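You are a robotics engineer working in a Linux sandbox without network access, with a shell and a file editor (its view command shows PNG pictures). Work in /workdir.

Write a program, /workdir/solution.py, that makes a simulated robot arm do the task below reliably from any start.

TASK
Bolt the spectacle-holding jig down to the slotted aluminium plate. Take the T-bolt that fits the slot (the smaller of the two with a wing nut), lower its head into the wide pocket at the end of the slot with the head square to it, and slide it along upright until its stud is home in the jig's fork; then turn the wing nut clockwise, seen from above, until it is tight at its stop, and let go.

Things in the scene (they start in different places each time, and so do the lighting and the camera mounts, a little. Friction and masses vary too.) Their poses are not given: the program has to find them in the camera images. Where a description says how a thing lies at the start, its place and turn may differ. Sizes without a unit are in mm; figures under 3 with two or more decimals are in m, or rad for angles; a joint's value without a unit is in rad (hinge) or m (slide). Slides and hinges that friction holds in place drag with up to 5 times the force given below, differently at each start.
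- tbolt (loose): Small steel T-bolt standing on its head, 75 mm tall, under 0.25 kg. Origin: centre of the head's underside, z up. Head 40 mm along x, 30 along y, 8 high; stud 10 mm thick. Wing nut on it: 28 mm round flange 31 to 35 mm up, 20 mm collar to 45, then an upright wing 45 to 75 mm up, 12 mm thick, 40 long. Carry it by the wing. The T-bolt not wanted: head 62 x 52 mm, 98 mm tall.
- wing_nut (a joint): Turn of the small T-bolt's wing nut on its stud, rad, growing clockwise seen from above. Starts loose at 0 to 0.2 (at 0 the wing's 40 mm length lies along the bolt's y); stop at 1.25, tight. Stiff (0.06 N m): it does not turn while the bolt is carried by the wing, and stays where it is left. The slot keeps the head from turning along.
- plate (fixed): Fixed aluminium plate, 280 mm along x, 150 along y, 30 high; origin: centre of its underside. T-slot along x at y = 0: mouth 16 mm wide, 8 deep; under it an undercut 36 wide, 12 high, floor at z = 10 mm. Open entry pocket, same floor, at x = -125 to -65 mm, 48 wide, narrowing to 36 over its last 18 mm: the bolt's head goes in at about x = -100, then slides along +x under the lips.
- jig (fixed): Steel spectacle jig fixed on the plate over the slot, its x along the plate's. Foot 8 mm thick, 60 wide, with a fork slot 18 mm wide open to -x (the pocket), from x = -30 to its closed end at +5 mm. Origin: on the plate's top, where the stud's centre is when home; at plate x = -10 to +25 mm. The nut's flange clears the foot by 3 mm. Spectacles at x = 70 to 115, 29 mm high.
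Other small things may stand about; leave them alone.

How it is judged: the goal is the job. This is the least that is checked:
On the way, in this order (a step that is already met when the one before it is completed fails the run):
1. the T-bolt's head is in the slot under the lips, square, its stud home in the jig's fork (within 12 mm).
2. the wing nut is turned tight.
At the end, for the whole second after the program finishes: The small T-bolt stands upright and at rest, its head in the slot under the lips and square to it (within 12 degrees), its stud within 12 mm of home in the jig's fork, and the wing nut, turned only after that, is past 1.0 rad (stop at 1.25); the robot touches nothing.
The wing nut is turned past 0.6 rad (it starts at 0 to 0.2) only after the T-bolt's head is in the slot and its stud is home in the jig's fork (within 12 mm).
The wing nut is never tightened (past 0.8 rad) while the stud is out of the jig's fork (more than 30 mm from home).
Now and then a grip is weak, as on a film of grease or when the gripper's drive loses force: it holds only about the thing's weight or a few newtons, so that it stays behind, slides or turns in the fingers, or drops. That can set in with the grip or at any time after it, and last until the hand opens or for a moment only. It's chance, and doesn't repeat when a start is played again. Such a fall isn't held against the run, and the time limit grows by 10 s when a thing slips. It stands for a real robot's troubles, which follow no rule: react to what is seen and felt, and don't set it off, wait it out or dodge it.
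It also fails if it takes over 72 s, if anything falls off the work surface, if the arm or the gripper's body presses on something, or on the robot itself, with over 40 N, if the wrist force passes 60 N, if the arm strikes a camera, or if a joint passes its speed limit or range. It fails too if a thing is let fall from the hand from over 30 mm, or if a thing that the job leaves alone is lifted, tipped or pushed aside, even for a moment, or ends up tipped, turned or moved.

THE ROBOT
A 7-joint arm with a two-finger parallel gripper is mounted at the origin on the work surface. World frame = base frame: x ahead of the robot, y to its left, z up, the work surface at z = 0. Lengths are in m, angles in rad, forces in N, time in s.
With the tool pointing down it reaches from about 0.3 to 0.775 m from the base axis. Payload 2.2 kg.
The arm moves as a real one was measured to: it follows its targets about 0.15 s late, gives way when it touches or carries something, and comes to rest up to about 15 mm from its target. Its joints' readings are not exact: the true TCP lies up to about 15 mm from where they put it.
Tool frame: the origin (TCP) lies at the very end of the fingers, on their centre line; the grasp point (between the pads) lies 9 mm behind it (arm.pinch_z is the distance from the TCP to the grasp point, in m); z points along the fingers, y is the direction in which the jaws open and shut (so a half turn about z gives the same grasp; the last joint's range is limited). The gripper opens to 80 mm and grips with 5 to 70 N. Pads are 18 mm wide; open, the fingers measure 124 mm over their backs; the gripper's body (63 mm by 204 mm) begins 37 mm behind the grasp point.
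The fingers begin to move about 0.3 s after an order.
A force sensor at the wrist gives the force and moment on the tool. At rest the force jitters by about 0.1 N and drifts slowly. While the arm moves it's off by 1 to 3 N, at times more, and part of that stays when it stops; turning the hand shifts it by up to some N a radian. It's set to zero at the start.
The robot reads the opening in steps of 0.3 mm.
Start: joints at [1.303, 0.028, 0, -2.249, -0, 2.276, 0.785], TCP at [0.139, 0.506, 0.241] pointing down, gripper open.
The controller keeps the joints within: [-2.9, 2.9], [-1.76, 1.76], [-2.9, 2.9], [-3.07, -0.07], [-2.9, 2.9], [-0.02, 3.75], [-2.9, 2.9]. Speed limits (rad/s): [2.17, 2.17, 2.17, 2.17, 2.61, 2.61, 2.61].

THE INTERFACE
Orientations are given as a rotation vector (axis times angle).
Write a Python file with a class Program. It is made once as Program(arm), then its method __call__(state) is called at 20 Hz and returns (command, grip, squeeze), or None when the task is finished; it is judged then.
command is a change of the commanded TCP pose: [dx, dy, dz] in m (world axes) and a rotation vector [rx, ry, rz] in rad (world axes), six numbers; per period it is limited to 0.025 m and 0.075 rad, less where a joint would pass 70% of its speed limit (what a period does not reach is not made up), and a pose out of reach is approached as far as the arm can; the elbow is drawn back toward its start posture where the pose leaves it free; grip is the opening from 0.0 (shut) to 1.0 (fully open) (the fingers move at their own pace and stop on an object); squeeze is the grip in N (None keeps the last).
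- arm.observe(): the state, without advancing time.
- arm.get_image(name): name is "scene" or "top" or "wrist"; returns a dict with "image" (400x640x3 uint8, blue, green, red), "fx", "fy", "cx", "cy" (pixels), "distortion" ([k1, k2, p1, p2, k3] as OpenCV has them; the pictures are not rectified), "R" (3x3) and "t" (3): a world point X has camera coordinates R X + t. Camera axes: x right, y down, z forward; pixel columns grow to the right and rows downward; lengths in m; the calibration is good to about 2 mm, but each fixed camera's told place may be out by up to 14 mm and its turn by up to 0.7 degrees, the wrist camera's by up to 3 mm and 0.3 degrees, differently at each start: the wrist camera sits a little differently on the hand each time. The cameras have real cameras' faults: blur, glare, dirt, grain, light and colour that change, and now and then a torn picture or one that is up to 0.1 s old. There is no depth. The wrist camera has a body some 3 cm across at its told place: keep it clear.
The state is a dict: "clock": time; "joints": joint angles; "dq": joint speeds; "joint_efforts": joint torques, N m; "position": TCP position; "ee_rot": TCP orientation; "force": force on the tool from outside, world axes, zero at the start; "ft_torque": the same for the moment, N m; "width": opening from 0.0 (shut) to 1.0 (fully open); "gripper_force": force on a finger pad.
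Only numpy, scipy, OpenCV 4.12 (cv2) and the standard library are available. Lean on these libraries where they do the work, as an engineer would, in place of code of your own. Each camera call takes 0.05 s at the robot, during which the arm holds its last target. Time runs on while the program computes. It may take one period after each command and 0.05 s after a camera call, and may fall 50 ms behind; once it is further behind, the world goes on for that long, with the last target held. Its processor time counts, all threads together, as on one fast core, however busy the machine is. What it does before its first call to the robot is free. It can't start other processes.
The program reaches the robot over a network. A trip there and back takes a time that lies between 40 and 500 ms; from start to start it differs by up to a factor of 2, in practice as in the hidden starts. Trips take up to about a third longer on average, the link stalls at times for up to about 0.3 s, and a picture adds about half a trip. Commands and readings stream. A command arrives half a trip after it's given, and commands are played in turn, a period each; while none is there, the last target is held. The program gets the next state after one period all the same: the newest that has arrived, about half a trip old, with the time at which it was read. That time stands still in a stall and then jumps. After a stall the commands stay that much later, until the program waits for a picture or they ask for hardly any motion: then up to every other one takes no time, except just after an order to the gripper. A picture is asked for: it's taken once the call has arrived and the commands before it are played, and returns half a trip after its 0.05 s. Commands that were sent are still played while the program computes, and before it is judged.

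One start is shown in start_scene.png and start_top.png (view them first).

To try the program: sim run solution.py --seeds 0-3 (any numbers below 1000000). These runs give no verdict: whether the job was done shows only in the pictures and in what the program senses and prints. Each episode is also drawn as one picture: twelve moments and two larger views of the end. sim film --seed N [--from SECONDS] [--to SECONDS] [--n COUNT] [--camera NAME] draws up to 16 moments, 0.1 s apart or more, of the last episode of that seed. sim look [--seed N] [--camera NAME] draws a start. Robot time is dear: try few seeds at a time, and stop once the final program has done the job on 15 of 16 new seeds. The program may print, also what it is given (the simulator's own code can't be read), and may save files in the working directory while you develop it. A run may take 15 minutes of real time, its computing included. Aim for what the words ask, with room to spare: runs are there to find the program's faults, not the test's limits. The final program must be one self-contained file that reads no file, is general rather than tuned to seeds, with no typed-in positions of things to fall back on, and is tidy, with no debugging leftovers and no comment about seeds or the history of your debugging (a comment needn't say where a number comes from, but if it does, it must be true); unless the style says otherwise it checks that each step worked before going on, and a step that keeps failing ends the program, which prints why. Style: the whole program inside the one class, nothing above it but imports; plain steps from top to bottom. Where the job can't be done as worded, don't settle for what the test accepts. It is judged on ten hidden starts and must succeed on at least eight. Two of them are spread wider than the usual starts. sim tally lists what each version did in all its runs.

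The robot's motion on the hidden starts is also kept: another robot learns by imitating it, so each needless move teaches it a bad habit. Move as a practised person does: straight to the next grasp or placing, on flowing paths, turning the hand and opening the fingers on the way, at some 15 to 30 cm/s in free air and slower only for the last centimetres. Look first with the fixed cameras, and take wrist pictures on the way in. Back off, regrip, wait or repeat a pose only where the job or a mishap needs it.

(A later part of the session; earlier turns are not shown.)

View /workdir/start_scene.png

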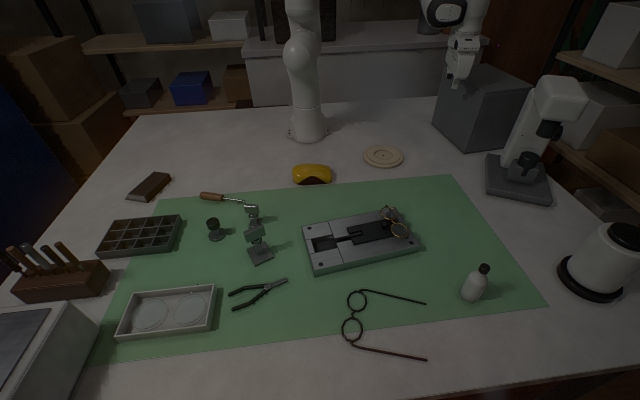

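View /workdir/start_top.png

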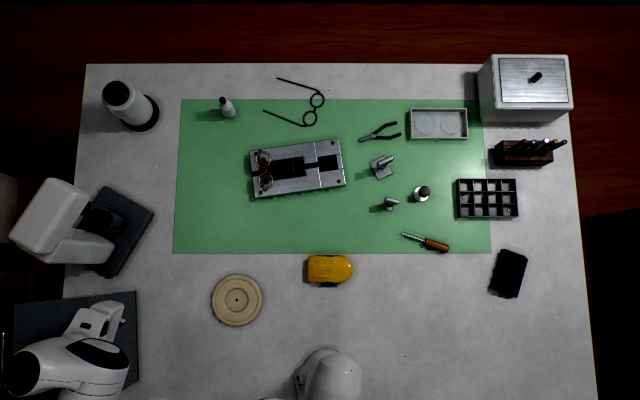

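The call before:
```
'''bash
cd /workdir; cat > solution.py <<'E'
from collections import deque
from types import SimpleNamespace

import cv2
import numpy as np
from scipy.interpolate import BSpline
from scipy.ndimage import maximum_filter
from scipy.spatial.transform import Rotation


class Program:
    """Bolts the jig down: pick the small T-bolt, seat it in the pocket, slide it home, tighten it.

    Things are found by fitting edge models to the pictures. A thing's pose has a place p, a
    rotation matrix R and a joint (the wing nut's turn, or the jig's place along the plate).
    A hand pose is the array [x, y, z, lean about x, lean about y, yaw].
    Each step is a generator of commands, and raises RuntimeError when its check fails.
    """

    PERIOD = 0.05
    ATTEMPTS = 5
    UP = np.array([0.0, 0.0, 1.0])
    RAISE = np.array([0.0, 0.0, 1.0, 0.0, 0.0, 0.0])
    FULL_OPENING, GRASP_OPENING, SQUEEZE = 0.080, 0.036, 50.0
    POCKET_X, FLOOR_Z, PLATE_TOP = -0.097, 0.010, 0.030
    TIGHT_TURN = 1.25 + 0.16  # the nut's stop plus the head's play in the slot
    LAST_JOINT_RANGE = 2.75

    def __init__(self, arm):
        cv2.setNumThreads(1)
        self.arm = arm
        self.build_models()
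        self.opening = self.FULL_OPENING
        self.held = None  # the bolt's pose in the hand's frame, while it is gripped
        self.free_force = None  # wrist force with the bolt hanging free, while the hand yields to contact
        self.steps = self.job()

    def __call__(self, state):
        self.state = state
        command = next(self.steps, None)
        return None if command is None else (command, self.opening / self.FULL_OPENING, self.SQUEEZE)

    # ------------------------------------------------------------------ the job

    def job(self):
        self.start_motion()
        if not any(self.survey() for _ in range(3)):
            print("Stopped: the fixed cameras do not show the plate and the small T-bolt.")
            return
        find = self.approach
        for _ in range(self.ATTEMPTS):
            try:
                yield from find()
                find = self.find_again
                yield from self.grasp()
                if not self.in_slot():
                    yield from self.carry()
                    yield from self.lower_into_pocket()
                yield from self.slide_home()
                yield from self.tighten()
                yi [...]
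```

View /workdir/a.png

```text
data/r3.pkl True 1.27 L 0.47 K 0.77 [([0.407, -0.184], 0.46), ([0.587, -0.003], 0.3)] dL 0.204 dK 0.227
data/s0.pkl True 1.20 L 0.41 K 0.79 [([0.588, -0.29], 0.43), ([0.468, -0.457], 0.26)] dL 0.108 dK 0.125
data/s1.pkl True 1.18 L 0.53 K 0.81 [([0.493, -0.105], 0.46), ([0.48, -0.428], 0.27)] dL 0.190 dK 0.119
data/s10.pkl True 1.21 L 0.48 K 0.82 [([0.419, -0.129], 0.41), ([0.584, -0.432], 0.19)] dL 0.199 dK 0.168
data/s11.pkl True 1.09 L 0.48 K 0.63 [([0.456, -0.234], 0.35), ([0.572, -0.423], 0.28)] dL 0.127 dK 0.092
data/s12.pkl True 1.15 L 0.46 K 0.73 [([0.42, -0.105], 0.38), ([0.478, -0.444], 0.23)] dL 0.229 dK 0.258
data/s13.pkl True 1.14 L 0.49 K 0.75 [([0.597, -0.133], 0.29), ([0.752, 0.033], 0.22)] dL 0.167 dK 0.092
data/s14.pkl True 1.16 L 0.50 K 0.71 [([0.573, -0.12], 0.44), ([0.377, -0.349], 0.28)] dL 0.172 dK 0.083
data/s15.pkl True 1.21 L 0.48 K 0.76 [([0.502, -0.27], 0.47), ([0.362, -0.323], 0.29)] dL 0.107 dK 0.116
data/s2.pkl True 0.98 L 0.47 K 0.70 [([0.51, -0.273], 0.37), ([0.319, 0.035], 0.21)] dL 0.098 dK 0.091
data/s3.pkl True 1.09 L 0.46 K 0.77 [([0.407, -0.184], 0.46), ([0.587, -0.003], 0.3)] dL 0.204 dK 0.227
data/s4.pkl True 1.15 L 0.52 K 0.72 [([0.552, -0.252], 0.44), ([0.575, -0.425], 0.29)] dL 0.087 dK 0.070
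data/s5.pkl True 1.12 L 0.46 K 0.77 [([0.485, -0.297], 0.37), ([0.542, -0.05], 0.25)] dL 0.183 dK 0.077
data/s6.pkl True 1.27 L 0.53 K 0.78 [([0.563, -0.157], 0.44), ([0.375, -0.311], 0.25)] dL 0.152 dK 0.089
data/s7.pkl True 1.23 L 0.56 K 0.74 [([0.503, -0.192], 0.5), ([0.34, -0.311], 0.24)] dL 0.094 dK 0.113
data/s8.pkl True 1.13 L 0.53 K 0.72 [([0.482, -0.21], 0.46), ([0.471, -0.445], 0.24)] dL 0.124 dK 0.081
data/s9.pkl True 1.27 L 0.41 K 0.75 [([0.553, -0.315], 0.45), ([0.512, -0.438], 0.24)] dL 0.099 dK 0.212
seed 4: ran (22.95 s, 1.33 s of it while the program computed)
  peaks (forces smoothed over 0.04 s; joint_speed as a share of its limit): {'wrist_N': 15.77, 'joint_speed': 0.38}
  printed:
    Done: the T-bolt is home and tight.
seed 4 drawn, picture: /workdir/pics/film_20_4.png
1 run
0 0.00 survey | [624.7 236.7   0. ] [ 0.   0.  74.9] j0.009 s0.00 | [ 475. -197.    0.] [  0.    0.  -33.8] j0.100 s0.52 | [ 520. -317.    0.] [ 0.  0. 90.] j0.100 s0.70 | [ 547. -250.    0.] [  0.    0.  168.8] j0.100 s0.40 | [ 565. -425.    0.] [ 0.   0.  11.3] j0.100 s0.29
79 5.54 bolt | [ 561.1 -258.3   -0.4] [  0.1  -0.3 176.2] j0.124 s0.72 | [ 547. -250.    0.] [  0.    0.  168.8] j0.100 s0.40
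126 8.47 held | [-0.2 -0.1 61.3] [-179.6    0.   -97.1] j0.124 s0.00 | [-0.  -0.2  0.3  5.   4.  23. ]
193 11.83 plate | [644.1 229.    2.5] [-0.7  0.5 74.6] j0.011 s0.42 | [638.8 228.4  -0.4] [ 0.   0.  74.9] j0.009 s0.00
193 11.83 inhand | [603.9 133.8  52.1] [  -1.    -1.1 -106.8] j0.134 s0.50 | [605.9 133.7  50.4] [  -1.3   -1.  -106.7] j0.124 s0.00
193 11.83 slipped | [597.6 135.2  54.7] [  -4.    -1.2 -106.6] j0.119 s0.53 | [605.9 133.7  50.4] [  -1.3   -1.  -106.7] j0.124 s0.00
243 14.83 floor | [-98.   -0.1   7.7]
290 17.18 home | [13.2 -1.5  9.6] | True
336 19.48 tight | 1.4392995904305408 | True
369 21.12 end | [644.9 240.7  15.1] [  1.1   0.2 179.3] j0.134 s0.60 | [645.6 242.9  12.6] [  1.   -0.1 179.8] j0.134 s0.00 | 1.4478826250258032
60 4.60 [ 500.5 -163.9  159.6   73.2] err [-79.9 134.3  43.6   1.1  -1.2   0.8] bias [ 0.  -0.   1.3] F [-0.1  0.8 -0.5] T 0.03 0.05 0.00 w35.9 g0 q7 -0.45
64 4.79 [ 522.5 -204.5  146.2   73.1] err [-79.8 125.3  48.4   1.4  -1.4   0.5] bias [ 0.  -0.   1.3] F [-0.  -1.5  1.5] T -0.11 0.07 -0.00 w35.9 g0 q7 -0.63
68 4.99 [ 537.6 -232.6  136.3   73.1] err [-70.1 110.2  45.9   1.1  -1.2   0.5] bias [ 0.  -0.   1.3] F [ 0.1  0.3 -0.3] T -0.00 0.06 -0.01 w35.9 g0 q7 -0.80
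72 5.20 [ 545.9 -248.   130.7   73. ] err [-51.5  76.6  36.9   0.   -1.3   0.4] bias [ 0.  -0.   1.3] F [-0.1 -0.2 -0.8] T -0.05 0.03 0.01 w35.9 g0 q7 -0.96
76 5.38 [ 547. -250.  130.   73.] err [-30.9  41.5  22.1  -1.1  -1.2   0.4] bias [ 0.  -0.   1.3] F [-0.6 -0.4 -0.3] T -0.05 0.04 -0.01 w35.9 g0 q7 -1.04
80 6.15 [ 548.9 -251.1  127.6   73.8] err [-1.5  1.3  1.8 -0.6 -0.6 -0.7] bias [ 0.  -0.   1.3] F [ 0.1  0.1 -0.3] T -0.00 0.03 0.01 w35.9 g0 q7 -1.09
84 6.38 [ 557.8 -256.1  114.9   77.6] err [-10.3   6.3  14.6  -0.5  -0.6  -4.4] bias [ 0.  -0.1  1.3] F [ 0.2 -0.1  0. ] T -0.01 0.04 -0.01 w35.9 g0 q7 -1.09
88 6.58 [ 561.5 -258.2  101.1   79.1] err [-12.4   9.   27.1  -0.3  -0.6  -5.1] bias [ 0.  -0.2  1.3] F [-0.4  0.5  0.3] T 0.01 0.07 -0.00 w35.9 g0 q7 -1.10
92 6.78 [ 561.5 -258.2   80.    79.1] err [-7.1  5.2 38.   0.1 -0.3 -2.1] bias [ 0.  -0.2  1.3] F [-0.1  0.  -0.7] T -0.05 0.01 -0.01 w35.9 g0 q7 -1.15
96 6.97 [ 561.5 -258.2   65.6   79.1] err [-4.5  2.8 35.7  0.5  0.6 -0.5] bias [ 0.  -0.2  1.3] F [ 1.2 -0.4  0.4] T -0.08 -0.01 0.00 w35.9 g0 q7 -1.17
100 7.17 [ 561.5 -258.2   60.6   79.1] err [-6.2  4.3 21.   1.1  1.6 -0.2] bias [ 0.  -0.3  1.3] F [-0.1 -0.  -0.3] T -0.04 -0.01 0.00 w35.9 g0 q7 -1.17
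104 7.37 [ 561.5 -258.2   60.6   79.1] err [-5.8  3.8  7.1  1.   1.7  0. ] bias [ 0.9 -0.9  1.3] F [ 0.2 -0.1 -0.4] T -0.05 -0.03 0.00 w35.9 g0 q7 -1.17
108 7.58 [ 561.5 -258.2   60.6   79.1] err [-4.8  3.   0.9  0.9  1.4  0.5] bias [ 2.  -1.6  1.3] F [-0.1  0.1 -0.2] T -0.06 -0.00 -0.00 w35.9 g0 q7 -1.17
112 7.78 [ 561.5 -258.2   60.6   79.1] err [-3.   1.7  1.2  0.7  1.   0.9] bias [ 2.7 -2.   1.3] F [ 0.2 -0.   0.1] T -0.05 0.01 -0.00 w35.9 g0 q7 -1.17
116 7.97 [ 561.5 -258.2   60.6   79.1] err [-1.9  0.9  0.9  0.6  0.7  1.3] bias [ 3.2 -2.2  1.3] F [-0.   0.3 -0.3] T -0.06 -0.00 0.02 w35.9 g0 q7 -1.17
120 8.17 [ 561.5 -258.2   60.6   79.1] err [-1.   0.2  0.7  0.5  0.4  1.6] bias [ 3.4 -2.3  1.1] F [ 0.  -0.1 -0.1] T -0.03 -0.01 0.00 w35.9 g0 q7 -1.17
124 8.38 [ 561.5 -258.2   60.6   79.1] err [-0.3 -0.1  0.4  0.3  0.3  1.4] bias [ 3.6 -2.3  1. ] F [-0.   0.1 -0.1] T -0.04 0.02 0.01 w20.4 g0 q7 -1.16
128 8.58 [ 561.5 -258.2   69.6   79.1] err [ 0.3 -0.4 -8.7  0.2  0.2  1.2] bias [ 3.5 -2.3  1. ] F [-0.7  0.3  1.4] T 0.04 0.12 0.01 w11.8 g50 q7 -1.15
132 8.78 [ 561.5 -257.6  102.6   79.2] err [  0.8  -1.2 -41.7   0.1   0.1   0.8] bias [ 3.4 -2.2  1. ] F [-0.5  0.4  2.1] T 0.06 0.12 0.00 w11.8 g50 q7 -1.14
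136 8.98 [ 561.9 -254.9  145.9   79.8] err [  2.3  -5.  -82.1  -0.2  -0.1  -0. ] bias [ 3.1 -2.   1. ] F [ 0.1  0.4 -3.2] T -0.02 0.08 0.01 w11.8 g50 q7 -1.12
140 9.18 [ 562.7 -249.   173.8   80.9] err [ 10.  -14.  -80.8  -1.1  -1.7  -1.3] bias [ 1.8 -1.2  1. ] F [-0.5  0.5 -2.1] T -0.06 0.03 0.00 w11.8 g50 q7 -1.11
144 9.38 [ 564.6 -234.7  178.9   83.8] err [ 10.3 -25.3 -35.5  -0.9  -2.   -3.7] bias [ 0.2 -0.5  1. ] F [ 0.2 -0.  -0.3] T -0.06 0.06 0.00 w11.8 g50 q7 -1.10
148 9.56 [ 568.8 -202.7  178.9   90.2] err [  4.3 -50.6  -6.8  -0.5  -1.7  -9.3] bias [-0.9 -0.5  1. ] F [ 0.2 -0.7  0.2] T -0.06 0.07 -0.01 w11.8 g50 q7 -1.09
152 9.75 [ 574.5 -160.1  178.9   98.7] err [ -2.4 -79.4  -1.8  -0.2  -1.1 -16.1] bias [-1.1 -0.5  1. ] F [-0.1 -0.8 -0.4] T -0.15 0.06 -0.01 w11.8 g50 q7 -1.09
156 9.97 [ 580.2 -117.6  178.9  107.3] err [ -3.9 -88.8  -7.2   0.2  -0.3 -20.1] bias [-1.1 -0.5  1. ] F [-0.7 -2.2 -1.6] T -0.17 0.04 -0.03 w11.8 g50 q7 -1.11
160 10.18 [585.8 -75.  178.9 115.8] err [ -2.5 -81.8  -5.9   0.5  -0.  -20.1] bias [-1.1 -0.5  2. ] F [-0.1  0.5 -1.2] T -0.07 0.01 0.02 w11.8 g50 q7 -1.16
164 10.37 [591.5 -32.4 178.9 124.3] err [ -4.6 -84.2  -4.9   0.6   0.2 -20.8] bias [-1.1 -0.5  3. ] F [-0.1 -0.  -2.6] T -0.11 -0.01 0.01 w11.8 g50 q7 -1.22
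168 10.56 [597.1  10.1 177.9 132.8] err [ -5.8 -85.8  -3.2   0.6   0.2 -21.2] bias [-1.1 -0.5  3.8] F [ 0.6 -0.9 -2.2] T -0.10 -0.02 -0.00 w11.8 g50 q7 -1.28
172 10.78 [602.8  52.6 173.3 141.3] err [ -7.  -80.9   2.4   0.5   0.1 -20.5] bias [-1.1 -0.5  4. ] F [ 0.6 -1.  -2.7] T -0.10 -0.04 -0.01 w11.8 g50 q7 -1.35
176 10.97 [608.2  93.4 162.3 149.5] err [-11.6 -79.   14.2   0.4   0.  -20.1] bias [-1.1 -0.5  4. ] F [ 1.1  0.6 -1.2] T -0.09 -0.04 -0.01 w11.8 g50 q7 -1.42
180 11.18 [612.1 122.3 143.4 155.3] err [-14.7 -64.4  33.5   0.2  -0.2 -17.1] bias [-1.1 -0.5  4. ] F [-0.2 -1.3 -1.4] T -0.08 -0.04 -0.00 w11.8 g50 q7 -1.49
184 11.38 [613.6 133.7 121.4 157.6] err [-13.7 -36.   45.    0.    0.2 -11.2] bias [-1.1 -0.5  4. ] F [-1.1  1.3 -1.5] T -0.00 -0.05 0.01 w11.8 g50 q7 -1.55
188 11.58 [613.7 134.8 110.9 157.8] err [-12.2 -10.   35.6  -0.3   1.2  -5.3] bias [-1.1 -0.5  4. ] F [ 0.5  0.7 -2.3] T 0.02 -0.11 0.01 w11.8 g50 q7 -1.60
192 11.78 [613.7 134.8 110.9 157.8] err [-10.9   0.4  12.7  -0.4   2.   -2.4] bias [-0.5 -0.5  4. ] F [ 0.7  0.4 -2. ] T -0.01 -0.11 0.02 w11.8 g50 q7 -1.63
196 12.48 [620.  136.4 105.  157. ] err [-11.9  -1.9   6.9  -0.1   1.7  -0.7] bias [ 1.2 -0.4  3.7] F [ 0.3  0.1 -1.6] T -0.06 -0.10 -0.00 w11.8 g50 q7 -1.64
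200 12.68 [620.2 136.2  91.5 157. ] err [-11.4  -1.8  20.6  -0.1   1.6  -0.7] bias [ 2.3 -0.4  3.5] F [ 0.3  0.3 -1.8] T -0.05 -0.06 -0.00 w11.8 g50 q7 -1.65
204 12.88 [620.3 136.1  81.3 157. ] err [-7.6 -1.3 28.9 -0.4  1.  -0.6] bias [ 2.7 -0.3  3.3] F [ 0.8  0.1 -0.4] T -0.03 -0.11 0.01 w11.8 g50 q7 -1.65
208 13.07 [620.3 136.   74.4 157. ] err [-6.8 -0.9 19.6 -0.5  0.8 -0.5] bias [ 2.8 -0.3  3.3] F [ 0.5  0.2 -1.9] T -0.02 -0.07 0.00 w11.8 g50 q7 -1.65
212 13.28 [620.4 136.   71.1 157. ] err [-5.1 -1.3 11.  -0.5  0.6 -0.6] bias [ 3.2 -0.2  3.3] F [ 0.5  0.5 -1.6] T -0.04 -0.08 0.02 w11.8 g50 q7 -1.65
216 13.47 [620.4 136.   70.2 157. ] err [-4.4 -1.4  6.3 -0.6  0.4 -0.5] bias [4.  0.1 3.3] F [ 0.4 -0.  -1.5] T -0.03 -0.07 -0.01 w11.8 g50 q7 -1.65
220 13.68 [620.4 136.   69.2 157. ] err [-3.8 -1.7  4.  -0.8  0.2 -0.4] bias [4.9 0.4 3.3] F [ 0.   0.3 -1.6] T -0.03 -0.06 -0.01 w11.8 g50 q7 -1.65
224 13.88 [620.4 136.   68.2 157. ] err [-2.7 -1.8  4.6 -0.9  0.  -0.3] bias [5.4 0.7 3.3] F [ 0.4 -0.  -1.7] T -0.04 -0.06 -0.00 w11.8 g50 q7 -1.65
228 14.08 [620.4 136.   67.2 157. ] err [-2.  -1.5  4.7 -0.7 -0.  -0.2] bias [5.9 1.1 3.3] F [ 0.6  0.2 -1.5] T -0.02 -0.05 -0.01 w11.8 g50 q7 -1.66
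232 14.26 [620.4 135.9  66.2 157. ] err [-1.5 -1.2  4.7 -0.6 -0.1 -0.1] bias [6.2 1.3 3.2] F [ 0.4 -0.  -1.5] T -0.03 -0.06 -0.00 w11.8 g50 q7 -1.66
236 14.48 [620.4 135.9  65.2 157. ] err [-0.7 -0.9  5.5 -0.4 -0.1 -0. ] bias [6.4 1.5 3. ] F [ 0.3 -0.2 -0.2] T -0.07 0.01 0.02 w11.8 g50 q7 -1.67
240 14.68 [620.4 135.9  64.2 157. ] err [-0.4 -0.7  6.4 -0.3 -0.  -0. ] bias [6.5 1.7 2.6] F [ 0.1 -0.2  0.7] T -0.11 0.07 0.00 w11.8 g50 q7 -1.68
244 14.88 [621.6 140.3  63.7 157. ] err [-1.4 -5.   6.9 -0.2 -0.   0. ] bias [6.5 1.8 2.3] F [-0.1 -0.4  1.9] T -0.15 0.15 0.01 w11.8 g50 q7 -1.68
248 15.07 [625.8 155.7  63.6 157. ] err [ -5.6 -20.4   7.   -0.1  -0.    0. ] bias [6.5 1.8 2.3] F [-0.4 -0.6  3.2] T -0.19 0.23 0.01 w11.8 g50 q7 -1.69
252 15.28 [630.  171.1  63.5 157. ] err [ -8.6 -32.2   7.2  -0.   -0.1   0.2] bias [6.5 1.8 2.3] F [-0.1 -2.   2.7] T -0.36 0.15 0.01 w11.8 g50 q7 -1.69
256 15.48 [634.3 186.6  63.4 157. ] err [ -8.3 -30.6   7.6   0.3  -0.7   1.2] bias [6.5 1.8 2.3] F [-0.6 -0.8  3.6] T -0.31 0.19 0.01 w11.8 g50 q7 -1.69
260 15.68 [638.5 202.   63.2 157. ] err [ -7.1 -30.5   8.    0.6  -1.3   2. ] bias [6.5 1.8 2.4] F [-2.2 -1.6  6.1] T -0.46 0.79 0.01 w11.8 g50 q7 -1.68
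264 15.88 [642.6 216.7  63.1 157. ] err [ -7.9 -30.    8.3   0.8  -1.6   2.1] bias [6.5 1.8 2.5] F [-1.5 -1.5  5.4] T -0.41 0.70 -0.02 w11.8 g50 q7 -1.67
268 16.08 [645.8 228.4  63.  157. ] err [ -6.8 -25.6   8.6   0.9  -1.6   2.1] bias [6.4 1.8 2.6] F [-2.5 -1.4  5. ] T -0.42 0.73 -0.02 w11.8 g50 q7 -1.65
272 16.27 [648.1 237.   62.9 157. ] err [ -5.4 -20.5   8.7   0.8  -1.6   2.1] bias [6.4 1.8 2.8] F [-2.4 -0.9  6.1] T -0.39 0.83 -0.02 w11.8 g50 q7 -1.63
276 16.47 [649.6 242.2  62.9 157. ] err [ -4.2 -16.2   8.8   0.8  -1.5   2. ] bias [6.3 1.8 3. ] F [-2.9 -1.3  6. ] T -0.43 0.87 -0.01 w11.8 g50 q7 -1.62
280 16.68 [650.2 244.3  62.9 157. ] err [-2.1 -8.6  8.9  0.8 -1.4  2. ] bias [6.2 1.8 3.2] F [-2.4 -1.5  6.2] T -0.41 0.92 -0.03 w11.8 g50 q7 -1.61
284 16.88 [650.8 246.7  62.9 157. ] err [-1.1 -5.4  8.9  0.7 -1.3  2. ] bias [6.  1.7 3.6] F [-3.9 -2.7  7.7] T -0.90 1.18 -0.01 w11.8 g50 q7 -1.60
288 17.07 [651.4 249.   62.8 157. ] err [-1.5 -7.7  8.9  0.5 -1.1  1.9] bias [5.8 1.7 3.9] F [-4.  -3.   6.6] T -0.85 1.20 -0.01 w11.8 g50 q7 -1.60
292 17.27 [651.6 249.4  62.8 154.6] err [-1.6 -7.9  8.9  0.4 -0.9  4.2] bias [5.5 1.5 4.2] F [-4.2 -4.7  6.5] T -1.17 1.24 -0.03 w11.8 g50 q7 -1.60
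296 17.48 [651.5 249.1  62.8 146. ] err [-1.4 -7.3  8.8  0.1 -0.8 12.8] bias [5.1 1.1 4.5] F [-4.2 -5.9  6.3] T -1.46 1.30 -0.02 w11.8 g50 q7 -1.60
300 17.67 [651.4 248.6  62.8 134.6] err [-1.1 -7.   8.9  0.1 -0.8 23.2] bias [4.9 0.6 4.7] F [-3.3 -5.4  5.8] T -1.42 1.14 0.04 w11.8 g50 q7 -1.58
304 17.88 [651.2 248.2  62.8 123.1] err [-1.  -6.7  8.8  0.1 -0.7 28.6] bias [4.4 0.2 5.2] F [-5.8 -5.8  8.1] T -1.42 1.63 0.21 w11.8 g50 q7 -1.49
308 18.07 [651.  247.9  62.8 111.6] err [-0.9 -6.6  8.8  0.1 -0.6 29.7] bias [ 3.9 -0.3  5.9] F [-6.6 -6.7 10.1] T -1.42 1.90 0.21 w11.8 g50 q7 -1.33
312 18.28 [650.6 247.5  62.8 100.2] err [-0.9 -6.5  9.1  0.1 -0.5 29.3] bias [ 3.2 -0.9  6.4] F [-6.8 -6.   5.2] T -1.29 1.75 0.20 w11.8 g50 q7 -1.15
316 18.48 [650.3 247.4  62.8  90.8] err [-0.9 -6.4  9.2  0.2 -0.4 27.9] bias [ 2.4 -1.4  6.6] F [-7.6 -5.4  6.1] T -1.24 1.85 0.21 w11.8 g50 q7 -0.97
320 18.68 [650.  247.2  62.8  84. ] err [-1.2 -6.4  9.3  0.2 -0.4 22.8] bias [ 1.6 -1.8  6.8] F [-7.6 -4.8  5.8] T -1.12 1.77 0.21 w11.8 g50 q7 -0.78
324 18.87 [649.9 247.2  62.8  80. ] err [-1.6 -6.3  9.4  0.2 -0.4 17.4] bias [ 1.  -2.2  6.9] F [-6.6 -5.2  5.6] T -1.05 1.65 0.17 w11.8 g50 q7 -0.63
328 19.07 [649.8 247.2  62.8  78.8] err [-1.9 -6.2  9.4  0.2 -0.4 10.7] bias [ 0.3 -2.5  7.2] F [-8.9 -5.2  8.4] T -1.04 2.24 0.24 w11.8 g50 q7 -0.50
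332 19.27 [649.8 247.1  62.8  77.8] err [-3.1 -5.9  9.5  0.1 -0.2  6.7] bias [-0.9 -2.9  8.1] F [-10.6  -5.4  10. ] T -0.98 2.66 0.30 w11.8 g50 q7 -0.41
336 19.48 [649.8 247.1  62.8  77. ] err [-3.6 -5.9  9.5  0.1 -0.2  5.2] bias [-2.1 -3.3  8.9] F [-9.5 -4.3  9.1] T -0.81 2.39 0.54 w11.8 g50 q7 -0.37
340 19.68 [649.8 247.1  62.8  77. ] err [-3.8 -5.8  9.5  0.1 -0.2  4.5] bias [-3.  -3.5  9.4] F [-7.8 -3.9  8.1] T -0.75 2.01 0.75 w11.8 g50 q7 -0.36
344 19.88 [649.8 247.1  62.8  77. ] err [-4.  -5.8  9.5  0.1 -0.1  3.7] bias [-3.7 -3.7  9.8] F [-5.6 -4.2  6.6] T -0.88 1.42 0.82 w11.8 g51 q7 -0.34
348 20.08 [649.8 247.1  62.8  77. ] err [-4.1 -5.   9.4  0.2 -0.2  2.9] bias [-4.  -3.8  9.8] F [ 0.1 -0.5 -0.3] T -0.08 0.01 0.01 w14.9 g0 q7 -0.33
352 20.26 [649.8 247.1  71.8  77. ] err [-4.3 -2.3  0.3  0.5 -0.3  1.8] bias [-3.4 -3.5  9.2] F [0.  0.3 0. ] T -0.01 0.02 -0.01 w31.5 g0 q7 -0.30
356 20.47 [649.8 247.1 103.   77. ] err [ -3.9  -3.  -31.3   0.5  -0.3   1.6] bias [-2.6 -2.9  9.2] F [0.  0.1 0.2] T -0.03 0.01 0.01 w35.9 g0 q7 -0.30
360 20.68 [649.8 247.1 128.5  77. ] err [ -3.2  -2.9 -55.6   0.5  -0.5   1.4] bias [-1.8 -2.3  9.2] F [-0.5 -0.3 -0.9] T -0.05 0.05 -0.01 w35.9 g0 q7 -0.29
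364 20.88 [649.8 247.1 137.6  77. ] err [  4.    0.4 -40.2   0.9  -2.2   1.1] bias [-2.  -2.1  9.2] F [ 0.2  0.1 -0.4] T -0.03 0.01 0.00 w35.9 g0 q7 -0.27
368 21.07 [649.8 247.1 137.6  77. ] err [ 4.9  1.7 -4.6  1.1 -2.4  0.8] bias [-3.  -2.4  9.2] F [0.3 0.5 1.1] T -0.04 0.07 -0.01 w35.9 g0 q7 -0.26
```

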